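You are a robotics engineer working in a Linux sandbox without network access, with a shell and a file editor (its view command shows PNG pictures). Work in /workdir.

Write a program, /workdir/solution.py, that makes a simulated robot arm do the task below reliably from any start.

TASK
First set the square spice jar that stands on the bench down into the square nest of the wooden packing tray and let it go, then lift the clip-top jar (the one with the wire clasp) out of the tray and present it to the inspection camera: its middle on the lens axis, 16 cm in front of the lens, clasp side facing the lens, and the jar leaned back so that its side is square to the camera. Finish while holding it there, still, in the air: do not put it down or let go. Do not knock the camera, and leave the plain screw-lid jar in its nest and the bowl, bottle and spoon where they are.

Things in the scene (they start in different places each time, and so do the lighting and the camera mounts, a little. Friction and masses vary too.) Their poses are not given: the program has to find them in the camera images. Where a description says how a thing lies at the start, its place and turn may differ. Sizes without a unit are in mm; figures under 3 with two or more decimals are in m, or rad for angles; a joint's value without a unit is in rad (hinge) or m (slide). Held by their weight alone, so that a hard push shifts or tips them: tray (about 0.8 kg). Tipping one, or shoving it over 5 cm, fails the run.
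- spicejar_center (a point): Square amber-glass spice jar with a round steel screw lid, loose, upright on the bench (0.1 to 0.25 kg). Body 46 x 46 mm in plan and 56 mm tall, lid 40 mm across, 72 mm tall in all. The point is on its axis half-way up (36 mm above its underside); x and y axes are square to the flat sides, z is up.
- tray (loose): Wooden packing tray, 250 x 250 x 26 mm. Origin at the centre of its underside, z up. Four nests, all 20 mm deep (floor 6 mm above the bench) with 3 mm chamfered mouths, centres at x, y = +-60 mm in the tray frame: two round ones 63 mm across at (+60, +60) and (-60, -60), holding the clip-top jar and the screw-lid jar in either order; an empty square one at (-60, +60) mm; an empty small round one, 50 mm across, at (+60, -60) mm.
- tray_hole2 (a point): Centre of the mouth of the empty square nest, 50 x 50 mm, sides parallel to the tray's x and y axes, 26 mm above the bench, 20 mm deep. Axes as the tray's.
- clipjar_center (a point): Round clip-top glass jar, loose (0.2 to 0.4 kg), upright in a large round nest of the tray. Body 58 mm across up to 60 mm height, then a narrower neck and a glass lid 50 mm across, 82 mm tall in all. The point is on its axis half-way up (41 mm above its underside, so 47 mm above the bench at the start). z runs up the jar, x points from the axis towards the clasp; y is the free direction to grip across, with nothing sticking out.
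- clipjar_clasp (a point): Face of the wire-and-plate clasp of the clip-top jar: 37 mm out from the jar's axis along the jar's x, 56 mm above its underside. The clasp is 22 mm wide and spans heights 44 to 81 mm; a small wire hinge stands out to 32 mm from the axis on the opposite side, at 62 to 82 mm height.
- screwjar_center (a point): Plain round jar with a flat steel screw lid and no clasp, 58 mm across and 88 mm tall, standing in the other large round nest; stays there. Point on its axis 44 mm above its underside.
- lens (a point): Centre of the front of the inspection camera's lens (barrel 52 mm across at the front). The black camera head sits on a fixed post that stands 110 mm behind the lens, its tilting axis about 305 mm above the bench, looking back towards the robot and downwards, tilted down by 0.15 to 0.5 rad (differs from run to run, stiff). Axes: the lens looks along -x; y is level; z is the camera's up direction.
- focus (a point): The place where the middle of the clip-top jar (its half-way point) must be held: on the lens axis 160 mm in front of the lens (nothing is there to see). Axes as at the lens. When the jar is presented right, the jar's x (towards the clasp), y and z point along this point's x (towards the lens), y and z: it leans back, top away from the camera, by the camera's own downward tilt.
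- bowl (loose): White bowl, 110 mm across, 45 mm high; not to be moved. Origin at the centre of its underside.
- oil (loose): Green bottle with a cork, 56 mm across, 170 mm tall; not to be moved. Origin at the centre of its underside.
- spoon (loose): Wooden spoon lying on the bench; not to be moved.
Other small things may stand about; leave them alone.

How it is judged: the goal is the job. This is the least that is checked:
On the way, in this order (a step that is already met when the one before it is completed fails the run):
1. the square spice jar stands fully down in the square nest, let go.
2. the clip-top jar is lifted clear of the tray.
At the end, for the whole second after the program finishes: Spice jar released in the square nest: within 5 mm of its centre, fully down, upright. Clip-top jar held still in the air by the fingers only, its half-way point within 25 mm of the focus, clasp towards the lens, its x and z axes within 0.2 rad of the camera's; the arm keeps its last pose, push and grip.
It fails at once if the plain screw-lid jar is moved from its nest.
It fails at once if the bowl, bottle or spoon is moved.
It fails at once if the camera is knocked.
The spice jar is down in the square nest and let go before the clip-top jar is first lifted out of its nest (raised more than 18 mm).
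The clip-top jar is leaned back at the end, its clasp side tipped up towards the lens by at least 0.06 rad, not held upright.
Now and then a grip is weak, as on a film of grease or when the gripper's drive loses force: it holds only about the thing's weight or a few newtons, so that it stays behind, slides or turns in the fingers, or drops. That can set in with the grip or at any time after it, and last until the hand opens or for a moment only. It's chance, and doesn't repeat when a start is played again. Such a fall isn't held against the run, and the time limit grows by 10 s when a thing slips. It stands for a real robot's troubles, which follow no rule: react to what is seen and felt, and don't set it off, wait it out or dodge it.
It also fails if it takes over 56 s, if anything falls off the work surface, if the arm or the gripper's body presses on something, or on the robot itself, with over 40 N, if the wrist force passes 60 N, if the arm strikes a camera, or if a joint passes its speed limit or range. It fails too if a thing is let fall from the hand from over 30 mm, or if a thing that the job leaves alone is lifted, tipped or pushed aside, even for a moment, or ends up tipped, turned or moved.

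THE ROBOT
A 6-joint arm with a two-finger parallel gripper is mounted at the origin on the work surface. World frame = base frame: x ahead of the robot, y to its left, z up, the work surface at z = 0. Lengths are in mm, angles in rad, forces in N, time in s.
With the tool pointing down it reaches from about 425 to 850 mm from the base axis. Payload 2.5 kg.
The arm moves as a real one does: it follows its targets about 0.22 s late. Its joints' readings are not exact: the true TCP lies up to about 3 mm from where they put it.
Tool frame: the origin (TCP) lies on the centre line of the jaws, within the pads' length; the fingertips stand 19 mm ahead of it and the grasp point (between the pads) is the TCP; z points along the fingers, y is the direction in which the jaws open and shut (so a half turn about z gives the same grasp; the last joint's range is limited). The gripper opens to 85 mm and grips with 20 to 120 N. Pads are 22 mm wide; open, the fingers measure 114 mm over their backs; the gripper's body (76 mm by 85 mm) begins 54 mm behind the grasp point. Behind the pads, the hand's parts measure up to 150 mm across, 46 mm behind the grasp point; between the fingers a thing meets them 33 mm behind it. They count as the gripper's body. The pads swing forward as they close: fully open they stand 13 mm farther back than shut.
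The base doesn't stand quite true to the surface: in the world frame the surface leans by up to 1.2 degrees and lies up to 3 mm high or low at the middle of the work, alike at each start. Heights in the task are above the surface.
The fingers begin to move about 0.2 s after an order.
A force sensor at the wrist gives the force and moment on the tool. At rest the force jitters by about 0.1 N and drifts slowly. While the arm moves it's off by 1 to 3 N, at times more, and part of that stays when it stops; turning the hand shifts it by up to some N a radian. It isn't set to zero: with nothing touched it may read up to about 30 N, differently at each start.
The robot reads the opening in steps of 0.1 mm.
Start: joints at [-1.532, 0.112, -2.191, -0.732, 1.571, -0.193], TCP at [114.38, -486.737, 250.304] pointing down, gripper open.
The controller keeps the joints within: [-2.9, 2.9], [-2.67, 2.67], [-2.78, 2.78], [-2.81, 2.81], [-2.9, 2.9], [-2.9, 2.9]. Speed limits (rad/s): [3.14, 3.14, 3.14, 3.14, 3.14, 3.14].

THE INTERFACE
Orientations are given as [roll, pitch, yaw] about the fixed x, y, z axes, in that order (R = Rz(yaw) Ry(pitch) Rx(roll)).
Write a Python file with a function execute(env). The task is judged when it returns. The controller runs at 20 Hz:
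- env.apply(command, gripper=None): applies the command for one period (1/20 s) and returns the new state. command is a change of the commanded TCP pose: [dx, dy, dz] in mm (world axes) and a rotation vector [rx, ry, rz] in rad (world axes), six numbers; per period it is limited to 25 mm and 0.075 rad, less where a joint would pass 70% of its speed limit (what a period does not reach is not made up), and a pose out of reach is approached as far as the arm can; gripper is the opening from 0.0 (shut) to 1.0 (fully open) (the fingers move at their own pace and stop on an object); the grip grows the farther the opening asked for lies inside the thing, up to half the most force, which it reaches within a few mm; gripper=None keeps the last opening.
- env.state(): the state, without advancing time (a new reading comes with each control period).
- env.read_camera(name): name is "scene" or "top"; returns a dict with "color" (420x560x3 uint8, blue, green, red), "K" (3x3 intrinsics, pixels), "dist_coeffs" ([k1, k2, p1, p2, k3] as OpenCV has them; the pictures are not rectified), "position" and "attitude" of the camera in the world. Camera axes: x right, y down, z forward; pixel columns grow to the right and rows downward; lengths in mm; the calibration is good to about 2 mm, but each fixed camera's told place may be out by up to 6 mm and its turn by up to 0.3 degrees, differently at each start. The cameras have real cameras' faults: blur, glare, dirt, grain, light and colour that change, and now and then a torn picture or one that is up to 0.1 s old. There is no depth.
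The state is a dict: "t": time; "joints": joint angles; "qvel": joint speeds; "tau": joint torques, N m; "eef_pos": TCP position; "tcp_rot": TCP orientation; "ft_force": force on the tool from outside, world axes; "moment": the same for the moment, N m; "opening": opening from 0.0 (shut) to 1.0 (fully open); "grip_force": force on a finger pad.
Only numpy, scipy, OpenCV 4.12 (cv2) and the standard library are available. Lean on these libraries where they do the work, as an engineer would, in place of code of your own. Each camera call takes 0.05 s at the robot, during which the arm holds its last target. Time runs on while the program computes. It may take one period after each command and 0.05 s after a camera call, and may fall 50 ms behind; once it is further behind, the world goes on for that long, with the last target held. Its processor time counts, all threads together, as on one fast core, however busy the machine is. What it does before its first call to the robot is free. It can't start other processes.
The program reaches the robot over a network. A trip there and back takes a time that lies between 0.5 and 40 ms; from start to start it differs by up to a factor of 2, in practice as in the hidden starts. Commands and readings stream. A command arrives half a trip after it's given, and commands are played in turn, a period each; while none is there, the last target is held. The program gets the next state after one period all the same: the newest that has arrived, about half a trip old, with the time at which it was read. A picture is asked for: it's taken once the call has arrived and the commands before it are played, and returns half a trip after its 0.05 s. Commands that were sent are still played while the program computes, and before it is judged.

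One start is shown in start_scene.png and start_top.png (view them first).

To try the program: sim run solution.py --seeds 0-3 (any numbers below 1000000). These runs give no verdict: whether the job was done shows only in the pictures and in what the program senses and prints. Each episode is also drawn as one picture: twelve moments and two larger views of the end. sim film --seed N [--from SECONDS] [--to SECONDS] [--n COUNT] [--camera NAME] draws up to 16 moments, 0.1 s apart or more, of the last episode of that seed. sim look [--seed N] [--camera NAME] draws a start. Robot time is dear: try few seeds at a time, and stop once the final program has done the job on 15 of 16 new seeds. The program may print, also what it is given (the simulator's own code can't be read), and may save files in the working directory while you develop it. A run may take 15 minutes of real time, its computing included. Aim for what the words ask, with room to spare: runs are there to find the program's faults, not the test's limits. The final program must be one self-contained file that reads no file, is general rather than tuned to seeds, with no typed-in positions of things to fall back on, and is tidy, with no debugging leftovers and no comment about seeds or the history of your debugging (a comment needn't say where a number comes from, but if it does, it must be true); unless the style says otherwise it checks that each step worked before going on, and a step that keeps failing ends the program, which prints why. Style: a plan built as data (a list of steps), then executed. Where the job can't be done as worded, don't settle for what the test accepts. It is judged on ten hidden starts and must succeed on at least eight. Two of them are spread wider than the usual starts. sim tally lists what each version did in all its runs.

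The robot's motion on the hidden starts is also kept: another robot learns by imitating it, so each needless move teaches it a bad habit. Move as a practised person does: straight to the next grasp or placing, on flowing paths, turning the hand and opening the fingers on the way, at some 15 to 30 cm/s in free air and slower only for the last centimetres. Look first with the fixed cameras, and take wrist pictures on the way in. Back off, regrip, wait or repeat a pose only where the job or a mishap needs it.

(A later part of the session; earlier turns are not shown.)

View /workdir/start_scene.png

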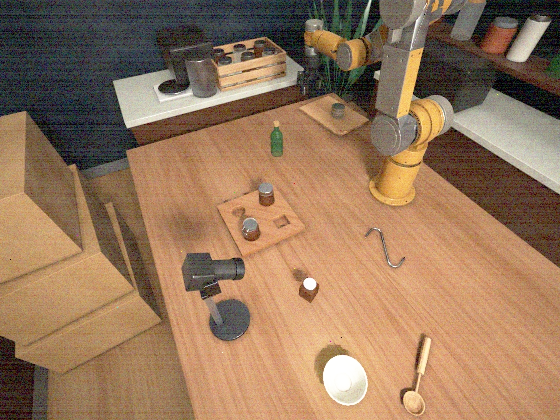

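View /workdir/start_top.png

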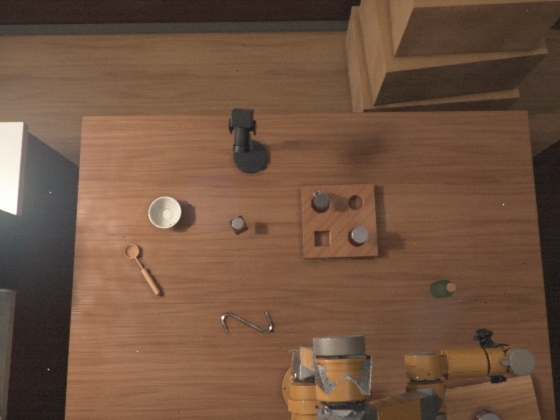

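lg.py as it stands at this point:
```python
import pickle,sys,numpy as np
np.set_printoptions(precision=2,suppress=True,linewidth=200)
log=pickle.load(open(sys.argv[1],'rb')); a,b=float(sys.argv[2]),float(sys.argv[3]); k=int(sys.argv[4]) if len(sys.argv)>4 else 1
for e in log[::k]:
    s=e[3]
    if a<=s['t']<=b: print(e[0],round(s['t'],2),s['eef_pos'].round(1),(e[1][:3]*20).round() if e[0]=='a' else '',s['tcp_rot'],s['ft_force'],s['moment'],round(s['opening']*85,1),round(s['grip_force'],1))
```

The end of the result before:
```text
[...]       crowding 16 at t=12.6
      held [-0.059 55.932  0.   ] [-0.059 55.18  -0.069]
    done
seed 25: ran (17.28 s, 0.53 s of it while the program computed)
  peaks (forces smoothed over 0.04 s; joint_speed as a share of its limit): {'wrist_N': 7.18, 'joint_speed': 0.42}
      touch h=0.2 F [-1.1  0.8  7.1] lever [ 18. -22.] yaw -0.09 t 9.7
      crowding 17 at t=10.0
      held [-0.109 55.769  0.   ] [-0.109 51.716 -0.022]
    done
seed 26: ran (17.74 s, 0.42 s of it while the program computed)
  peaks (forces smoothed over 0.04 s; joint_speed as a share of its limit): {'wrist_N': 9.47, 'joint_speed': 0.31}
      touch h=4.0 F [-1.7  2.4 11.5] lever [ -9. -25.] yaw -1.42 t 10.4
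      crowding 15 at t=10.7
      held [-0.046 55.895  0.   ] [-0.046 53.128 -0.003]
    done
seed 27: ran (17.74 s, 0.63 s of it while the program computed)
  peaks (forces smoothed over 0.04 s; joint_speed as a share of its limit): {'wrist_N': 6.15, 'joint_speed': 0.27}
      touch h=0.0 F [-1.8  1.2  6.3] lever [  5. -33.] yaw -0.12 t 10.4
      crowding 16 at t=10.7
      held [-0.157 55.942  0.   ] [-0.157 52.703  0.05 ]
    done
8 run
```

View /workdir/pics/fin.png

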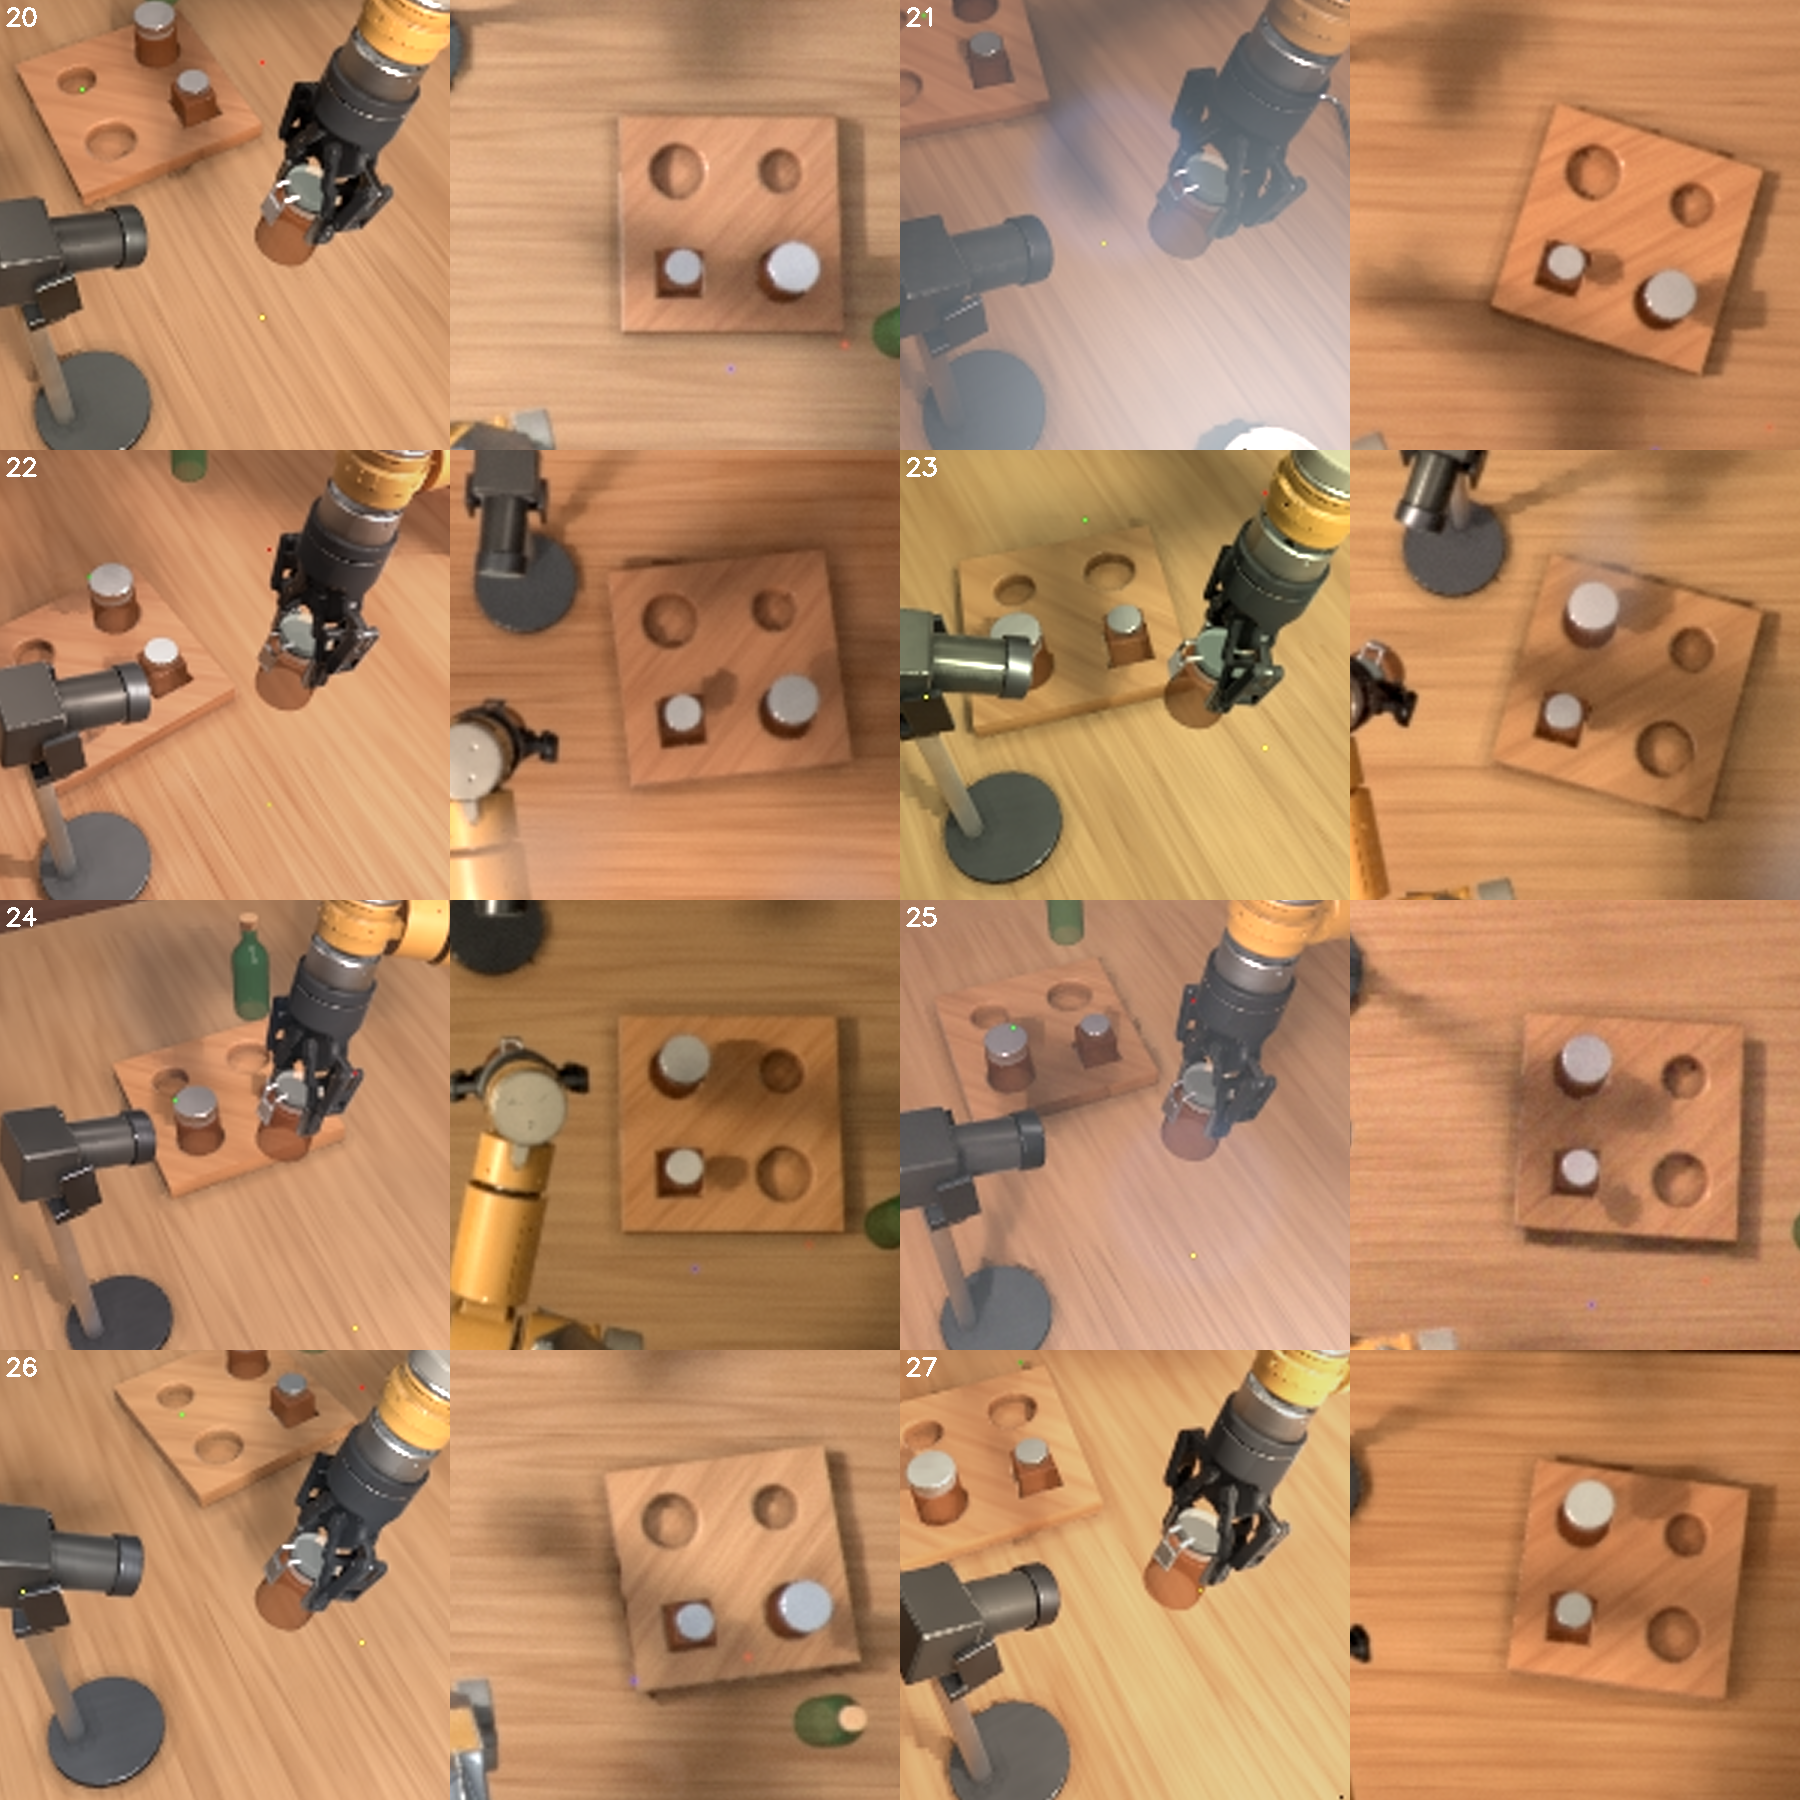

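```bash
cd /workdir; python3 lg.py data/s022.pkl 5.6 8.6; python3 lg.py data/s026.pkl 5.5 11 3; sim film --seed 22 --from 5.8 --to 15 --n 16
```

```text
a 5.62 [465.  257.8  46.5] [0. 0. 0.] [ 3.13 -0.01  0.11] [ -4.33 -11.73 -19.45] [-0.8   0.51 -0.11] 72.0 0.0
c 5.68 [465.  257.8  46.3]  [ 3.13 -0.01  0.11] [ -4.58 -11.72 -19.69] [-0.79  0.51 -0.12] 65.1 0.0
c 5.73 [465.  257.7  46.2]  [ 3.13 -0.01  0.11] [ -4.22 -11.8  -19.82] [-0.8   0.53 -0.13] 57.9 0.0
c 5.79 [464.9 257.7  46.1]  [ 3.13 -0.    0.11] [ -4.42 -11.56 -19.67] [-0.8   0.51 -0.12] 49.2 0.0
c 5.84 [465.4 258.   46.7]  [ 3.13 -0.01  0.11] [ -3.82 -11.65 -20.74] [-0.82  0.48 -0.13] 44.8 66.2
a 5.96 [465.4 257.8  46.4] [0. 0. 0.] [ 3.13 -0.01  0.11] [ -4.48 -11.81 -17.05] [-0.92  0.6  -0.12] 44.8 66.8
a 6.01 [465.5 257.8  46.4] [ 0.  0. 22.] [ 3.13 -0.01  0.11] [ -4.47 -11.27 -17.41] [-0.82  0.51 -0.11] 44.8 66.8
a 6.06 [465.5 257.8  46.4] [ 0.  0. 37.] [ 3.13 -0.01  0.11] [ -4.42 -11.37 -17.54] [-0.8   0.49 -0.13] 44.8 66.8
a 6.11 [465.3 257.7  46.1] [ 0.  0. 72.] [ 3.13 -0.01  0.11] [ -4.83 -11.24 -18.62] [-0.79  0.46 -0.1 ] 45.6 13.4
a 6.16 [465.  257.5  46.1] [  0.   0. 103.] [ 3.13 -0.    0.11] [ -4.15 -11.11 -20.75] [-0.81  0.47 -0.1 ] 45.6 6.7
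a 6.21 [464.4 257.2  46.8] [  0.  -0. 132.] [ 3.13 -0.    0.11] [ -4.38 -11.87 -21.17] [-0.82  0.5  -0.12] 45.7 6.0
a 6.26 [464.2 257.1  49.2] [  0.  -0. 154.] [ 3.13 -0.    0.11] [ -4.42 -11.15 -21.02] [-0.8   0.52 -0.12] 45.7 5.5
a 6.31 [464.3 257.1  53.1] [  1.  -4. 134.] [ 3.13 -0.    0.11] [ -4.66 -11.73 -20.27] [-0.79  0.54 -0.12] 45.7 4.9
a 6.36 [464.6 257.2  58.5] [ 10. -27. 101.] [ 3.13 -0.    0.11] [ -5.46 -11.69 -21.36] [-0.79  0.54 -0.11] 45.7 4.0
a 6.41 [465.  257.4  64.5] [ 23. -66.  77.] [ 3.13 -0.    0.11] [ -5.21 -11.57 -20.25] [-0.75  0.51 -0.13] 45.6 3.1
a 6.46 [465.5 257.2  70.6] [  39. -110.   61.] [ 3.13 -0.01  0.11] [ -4.98 -11.02 -20.03] [-0.76  0.53 -0.14] 45.4 4.6
a 6.51 [466.1 256.2  76.2] [  52. -146.   44.] [ 3.13 -0.01  0.11] [ -4.9   -9.7  -21.07] [-0.61  0.53 -0.11] 39.2 10.4
a 6.56 [466.8 253.9  80.9] [ -78.  250. -247.] [ 3.13 -0.01  0.11] [ -5.04 -10.27 -20.86] [-0.75  0.54 -0.12] 39.2 8.7
a 6.61 [468.4 250.7  84.8] [0. 0. 0.] [ 3.13 -0.01  0.11] [ -4.42 -13.48 -18.86] [-0.91  0.55 -0.11] 39.2 5.6
a 6.66 [469.8 249.8  86.2] [0. 0. 0.] [ 3.13 -0.01  0.11] [ -3.01 -12.26 -17.55] [-0.89  0.39 -0.11] 39.2 4.1
a 6.71 [468.1 249.8  84.1] [0. 0. 0.] [ 3.13 -0.01  0.11] [ -5.09 -11.57 -19.72] [-0.83  0.55 -0.12] 39.2 5.8
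a 6.76 [467.6 249.8  82.4] [0. 0. 0.] [ 3.12 -0.    0.11] [ -4.35 -11.98 -19.52] [-0.85  0.5  -0.14] 39.2 7.3
a 6.81 [467.3 250.1  81.3] [0. 0. 0.] [ 3.12 -0.    0.11] [ -4.36 -12.81 -19.09] [-0.9   0.5  -0.14] 39.2 8.1
a 6.86 [467.  250.6  80.6] [  0.   0. -14.] [ 3.12 -0.    0.11] [ -4.16 -12.5  -19.66] [-0.88  0.51 -0.13] 39.3 6.4
a 6.91 [467.  250.9  80.2] [  0.   0. -14.] [ 3.12 -0.    0.11] [ -4.49 -12.19 -19.54] [-0.9   0.53 -0.11] 39.3 6.0
a 6.96 [467.1 251.3  80. ] [  0.   0. -14.] [ 3.12 -0.    0.11] [ -4.27 -11.6  -19.23] [-0.87  0.53 -0.12] 39.3 6.1
a 7.01 [467.2 251.5  79.7] [  0.   0. -14.] [ 3.13 -0.    0.11] [ -4.32 -11.95 -19.16] [-0.87  0.52 -0.12] 39.4 5.9
a 7.06 [467.3 251.7  79.2] [  0.   0. -14.] [ 3.13 -0.    0.11] [ -4.38 -11.99 -19.7 ] [-0.86  0.5  -0.11] 39.4 5.9
a 7.11 [467.3 251.8  78.6] [  0.   0. -14.] [ 3.13 -0.    0.11] [ -4.53 -12.05 -19.07] [-0.88  0.51 -0.11] 39.4 5.8
a 7.16 [467.3 251.9  78. ] [  0.   0. -14.] [ 3.13 -0.    0.11] [ -4.75 -12.26 -18.98] [-0.88  0.52 -0.11] 39.4 5.8
a 7.21 [467.3 251.9  77.4] [  0.   0. -14.] [ 3.13 -0.    0.11] [ -4.77 -12.14 -19.57] [-0.9   0.53 -0.12] 39.4 5.9
a 7.26 [467.3 252.   76.7] [  0.   0. -14.] [ 3.13 -0.    0.11] [ -4.49 -12.15 -19.39] [-0.88  0.52 -0.12] 39.4 5.9
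a 7.31 [467.3 252.   76. ] [  0.   0. -14.] [ 3.13 -0.    0.11] [ -4.7  -11.81 -19.5 ] [-0.9   0.53 -0.12] 39.4 5.9
a 7.36 [467.3 252.   75.4] [  0.   0. -14.] [ 3.13 -0.    0.11] [ -4.77 -12.   -19.45] [-0.88  0.52 -0.12] 39.4 5.9
a 7.41 [467.3 252.1  74.7] [  0.   0. -14.] [ 3.13 -0.    0.11] [ -4.15 -11.97 -19.63] [-0.87  0.52 -0.13] 39.4 5.8
a 7.46 [467.3 252.1  74. ] [  0.   0. -14.] [ 3.13 -0.    0.11] [ -4.33 -11.99 -19.67] [-0.89  0.52 -0.11] 39.4 5.9
a 7.51 [467.3 252.1  73.3] [  0.   0. -14.] [ 3.13 -0.    0.11] [ -4.6  -12.08 -19.14] [-0.89  0.5  -0.12] 39.4 5.9
a 7.56 [467.3 252.2  72.6] [  0.   0. -14.] [ 3.13 -0.    0.11] [ -5.21 -11.78 -18.69] [-0.88  0.54 -0.1 ] 39.4 6.3
a 7.61 [467.9 252.3  72.5] [  0.   0. -14.] [ 3.13 -0.01  0.11] [ -5.24 -12.43 -15.76] [-1.04  0.6  -0.12] 39.5 5.5
a 7.66 [468.5 252.4  72.5] [ 0.  0. 81.] [ 3.13 -0.01  0.11] [ -5.05 -12.58 -12.85] [-1.17  0.61 -0.12] 39.7 6.6
a 7.71 [469.  252.4  72.5] [0. 0. 0.] [ 3.13 -0.01  0.11] [ -5.01 -12.64 -10.35] [-1.23  0.61 -0.1 ] 39.7 6.5
a 7.76 [469.  252.4  72.5] [0. 0. 0.] [ 3.13 -0.01  0.11] [ -4.36 -12.4  -12.57] [-1.19  0.41 -0.1 ] 39.7 5.2
a 7.81 [468.9 252.4  72.5] [0. 0. 0.] [ 3.13 -0.01  0.11] [ -4.24 -12.27 -14.67] [-1.15  0.42 -0.11] 39.7 4.0
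a 7.86 [468.7 252.4  72.5] [0. 0. 0.] [ 3.13 -0.01  0.11] [ -4.41 -12.25 -16.14] [-1.08  0.43 -0.11] 39.7 3.2
a 7.91 [468.4 252.4  72.5] [0. 0. 0.] [ 3.13 -0.01  0.11] [ -4.33 -11.84 -16.7 ] [-0.96  0.45 -0.11] 39.7 3.0
a 7.96 [467.7 252.5  72.1] [0. 0. 0.] [ 3.13 -0.    0.11] [ -4.89 -11.03 -19.92] [-0.78  0.55 -0.11] 45.6 0.0
a 8.01 [467.3 252.4  71.9] [0. 0. 0.] [ 3.13 -0.    0.11] [ -4.81 -11.63 -19.95] [-0.81  0.53 -0.12] 52.8 0.0
a 8.06 [467.5 252.4  72.3] [0. 0. 0.] [ 3.13 -0.    0.11] [ -4.58 -11.54 -19.83] [-0.81  0.52 -0.1 ] 60.2 0.0
a 8.11 [467.5 252.4  72.5] [0. 0. 0.] [ 3.13 -0.    0.11] [ -4.87 -11.63 -19.96] [-0.8   0.52 -0.12] 67.2 0.0
a 8.16 [467.4 252.4  72.7] [0. 0. 0.] [ 3.13 -0.    0.11] [ -4.69 -11.61 -19.9 ] [-0.81  0.52 -0.11] 71.8 0.0
a 8.21 [467.4 252.4  72.8] [ 0.  0. 24.] [ 3.13 -0.    0.11] [ -4.67 -11.73 -20.01] [-0.82  0.52 -0.12] 72.0 0.0
a 8.26 [467.3 252.4  72.8] [ 0.  0. 38.] [ 3.13 -0.    0.11] [ -4.48 -11.48 -20.1 ] [-0.81  0.53 -0.12] 72.0 0.0
a 8.31 [467.2 252.3  73.1] [ 0.  0. 74.] [ 3.13 -0.    0.11] [ -4.25 -11.83 -19.67] [-0.8   0.5  -0.12] 72.0 0.0
a 8.36 [467.1 252.3  73.7] [  0.   0. 105.] [ 3.13 -0.    0.11] [ -4.46 -11.69 -20.58] [-0.81  0.51 -0.1 ] 72.0 0.0
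a 8.41 [466.9 252.2  75.1] [  0.   0. 135.] [ 3.13 -0.    0.11] [ -4.78 -11.79 -20.81] [-0.81  0.53 -0.11] 72.0 0.0
a 8.46 [466.8 252.1  77.6] [  0.   0. 165.] [ 3.13 -0.    0.11] [ -4.69 -11.4  -21.32] [-0.82  0.53 -0.1 ] 72.0 0.0
a 8.51 [466.8 252.2  81.5] [  0.  -0. 195.] [ 3.13 -0.    0.11] [ -4.6  -11.96 -21.21] [-0.81  0.55 -0.12] 72.0 0.0
a 8.56 [466.9 252.2  86.7] [  0.  -0. 207.] [ 3.13 -0.    0.11] [ -5.1  -11.8  -21.17] [-0.81  0.52 -0.11] 72.0 0.0
c 5.51 [396.7 246.   46.3]  [ 3.13 -0.01  0.02] [ 5.91 -3.03 -5.65] [ 0.1  -0.27  0.23] 65.1 0.0
c 5.67 [397.1 246.2  46.6]  [ 3.13 -0.01  0.02] [ 6.21 -1.97 -5.98] [ 0.18 -0.27  0.23] 44.8 66.1
a 5.82 [397.2 245.9  46.4] [ 0.  0. 37.] [ 3.13 -0.01  0.02] [ 5.72 -2.71 -1.34] [ 0.13 -0.13  0.23] 44.8 66.9
a 5.97 [396.1 245.2  46.8] [  0.  -0. 131.] [ 3.13 -0.    0.02] [ 5.49 -3.4  -7.99] [ 0.11 -0.26  0.23] 44.8 66.3
a 6.12 [396.1 245.2  58.1] [  6. -29.  94.] [ 3.13 -0.    0.02] [ 6.2  -3.19 -8.11] [ 0.11 -0.28  0.25] 44.8 66.3
a 6.27 [397.3 243.9  74.9] [  31. -151.   44.] [ 3.13 -0.01  0.02] [ 5.62 -2.01 -6.51] [ 0.17 -0.26  0.22] 44.8 66.3
a 6.42 [399.8 232.1  86.6] [  50. -242.   16.] [ 3.13 -0.01  0.01] [ 6.44 -2.46 -6.5 ] [ 0.2  -0.26  0.25] 44.8 66.3
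a 6.57 [405.  206.1  92. ] [  51. -261.    7.] [ 3.13 -0.01 -0.03] [ 6.16 -1.98 -7.52] [ 0.16 -0.27  0.23] 44.8 66.3
a 6.72 [412.  171.   94.2] [  46. -262.    6.] [ 3.13 -0.   -0.1 ] [ 5.16 -2.3  -6.75] [ 0.1  -0.29  0.2 ] 44.8 66.3
a 6.87 [419.2 132.9  95.6] [  42. -262.    6.] [ 3.13 -0.   -0.21] [ 5.44 -1.78 -8.97] [ 0.08 -0.3   0.19] 44.8 65.1
a 7.02 [426.   94.   96.6] [  27. -264.    6.] [ 3.13 -0.01 -0.34] [ 7.22 -3.94 -7.59] [ 0.04 -0.39  0.16] 44.6 61.5
a 7.17 [431.4  54.7  97.6] [   3. -266.    6.] [ 3.13 -0.01 -0.5 ] [ 6.61 -2.99 -6.58] [-0.02 -0.32  0.12] 44.6 68.8
a 7.32 [434.4  15.1  98.7] [ -21. -265.    6.] [ 3.13 -0.01 -0.67] [ 5.64 -3.77 -9.04] [-0.04 -0.33  0.09] 44.6 68.8
a 7.47 [434.1 -24.7  99.8] [ -32. -264.    6.] [ 3.14 -0.01 -0.84] [ 6.14 -2.5  -6.64] [-0.09 -0.31  0.03] 44.6 68.9
a 7.62 [430.6 -64.3 100.8] [ -24. -265.    6.] [ 3.14 -0.01 -1.  ] [ 4.99 -3.14 -7.23] [-0.12 -0.27 -0.02] 44.6 68.9
a 7.77 [ 426.4 -103.6  101.5] [ -15. -265.    6.] [ 3.14 -0.01 -1.15] [ 5.91 -2.11 -8.51] [-0.16 -0.26 -0.07] 44.6 68.9
a 7.92 [ 423.3 -143.   102.3] [  -8. -234.    3.] [ 3.14 -0.01 -1.27] [ 6.62 -2.04 -8.28] [-0.18 -0.22 -0.11] 44.6 69.0
a 8.07 [ 421.6 -181.3  104.1] [  -5. -149.   -6.] [-3.14 -0.02 -1.36] [ 7.2  -2.82 -6.95] [-0.21 -0.22 -0.12] 44.6 69.0
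a 8.22 [ 419.9 -211.7  104.2] [ -2. -60. -24.] [-3.14 -0.02 -1.4 ] [ 5.78 -3.54 -6.93] [-0.24 -0.19 -0.12] 44.6 69.0
a 8.37 [ 419.4 -230.4  102.2] [ -0.  -0. -62.] [-3.14 -0.02 -1.42] [ 6.09 -2.84 -6.48] [-0.27 -0.2  -0.11] 44.6 69.0
a 8.52 [ 418.7 -236.5   94.8] [  0.   0. -37.] [-3.14 -0.01 -1.42] [ 6.26 -3.56 -7.14] [-0.22 -0.21 -0.13] 44.6 69.0
a 8.67 [ 418.8 -238.4   88. ] [  0.   0. -14.] [-3.14 -0.01 -1.42] [ 6.   -2.74 -7.01] [-0.19 -0.2  -0.12] 44.6 69.0
a 8.82 [ 419.1 -239.2   84.3] [  0.   0. -14.] [-3.14 -0.01 -1.42] [ 6.07 -3.67 -7.34] [-0.2  -0.22 -0.11] 44.6 69.0
a 8.97 [ 419.2 -239.7   82. ] [  0.   0. -14.] [-3.14 -0.01 -1.42] [ 6.02 -2.81 -7.03] [-0.22 -0.2  -0.11] 44.6 69.0
a 9.12 [ 419.3 -239.8   79.8] [  0.   0. -14.] [-3.14 -0.01 -1.42] [ 5.76 -3.08 -6.91] [-0.21 -0.2  -0.12] 44.6 69.0
a 9.27 [ 419.2 -239.9   77.7] [  0.   0. -14.] [-3.14 -0.01 -1.42] [ 5.73 -3.63 -7.13] [-0.18 -0.18 -0.11] 44.6 69.0
a 9.42 [ 419.2 -239.9   75.6] [  0.   0. -14.] [-3.14 -0.01 -1.42] [ 6.24 -3.44 -6.7 ] [-0.2  -0.17 -0.12] 44.6 69.0
a 9.57 [ 419.2 -239.9   73.4] [  0.   0. -14.] [-3.14 -0.01 -1.42] [ 6.35 -2.94 -6.75] [-0.2  -0.2  -0.13] 44.6 69.0
a 9.72 [ 419.2 -239.9   71.3] [  0.   0. -14.] [-3.14 -0.01 -1.42] [ 6.03 -2.74 -6.7 ] [-0.2  -0.2  -0.14] 44.6 69.0
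a 9.87 [ 419.2 -239.9   69.2] [  0.   0. -14.] [-3.14 -0.01 -1.42] [ 6.   -3.2  -7.28] [-0.2  -0.21 -0.11] 44.6 69.0
a 10.02 [ 419.2 -239.9   67.1] [  0.   0. -14.] [-3.14 -0.01 -1.42] [ 6.35 -3.12 -6.98] [-0.21 -0.2  -0.13] 44.6 69.0
a 10.17 [ 419.2 -239.9   65. ] [  0.   0. -14.] [-3.14 -0.01 -1.42] [ 6.06 -3.56 -6.81] [-0.2  -0.19 -0.11] 44.6 69.0
a 10.32 [ 419.5 -240.2   63.4] [  0.   0. -14.] [-3.14 -0.02 -1.42] [ 5.77 -2.82 -3.29] [-0.18 -0.05 -0.13] 44.6 69.5
a 10.47 [ 420.3 -240.8   63.3] [0. 0. 0.] [-3.13 -0.02 -1.42] [ 4.76 -1.22  2.91] [-0.07  0.22 -0.12] 44.6 70.3
a 10.62 [ 419.9 -240.6   63.4] [0. 0. 0.] [-3.14 -0.02 -1.42] [ 6.38 -3.15 -4.36] [-0.34 -0.24 -0.13] 44.6 69.4
a 10.77 [ 419.5 -240.1   63.5] [ 0.  0. 35.] [-3.14 -0.02 -1.42] [ 6.21 -3.   -6.04] [-0.22 -0.22 -0.12] 64.9 0.0
a 10.92 [ 419.  -239.7   65.9] [  0.   0. 128.] [-3.14 -0.01 -1.42] [ 5.41 -3.18 -5.75] [-0.19 -0.2  -0.11] 84.3 0.0
picture: /workdir/pics/part_0_22.png
```

View /workdir/pics/part_0_22.png

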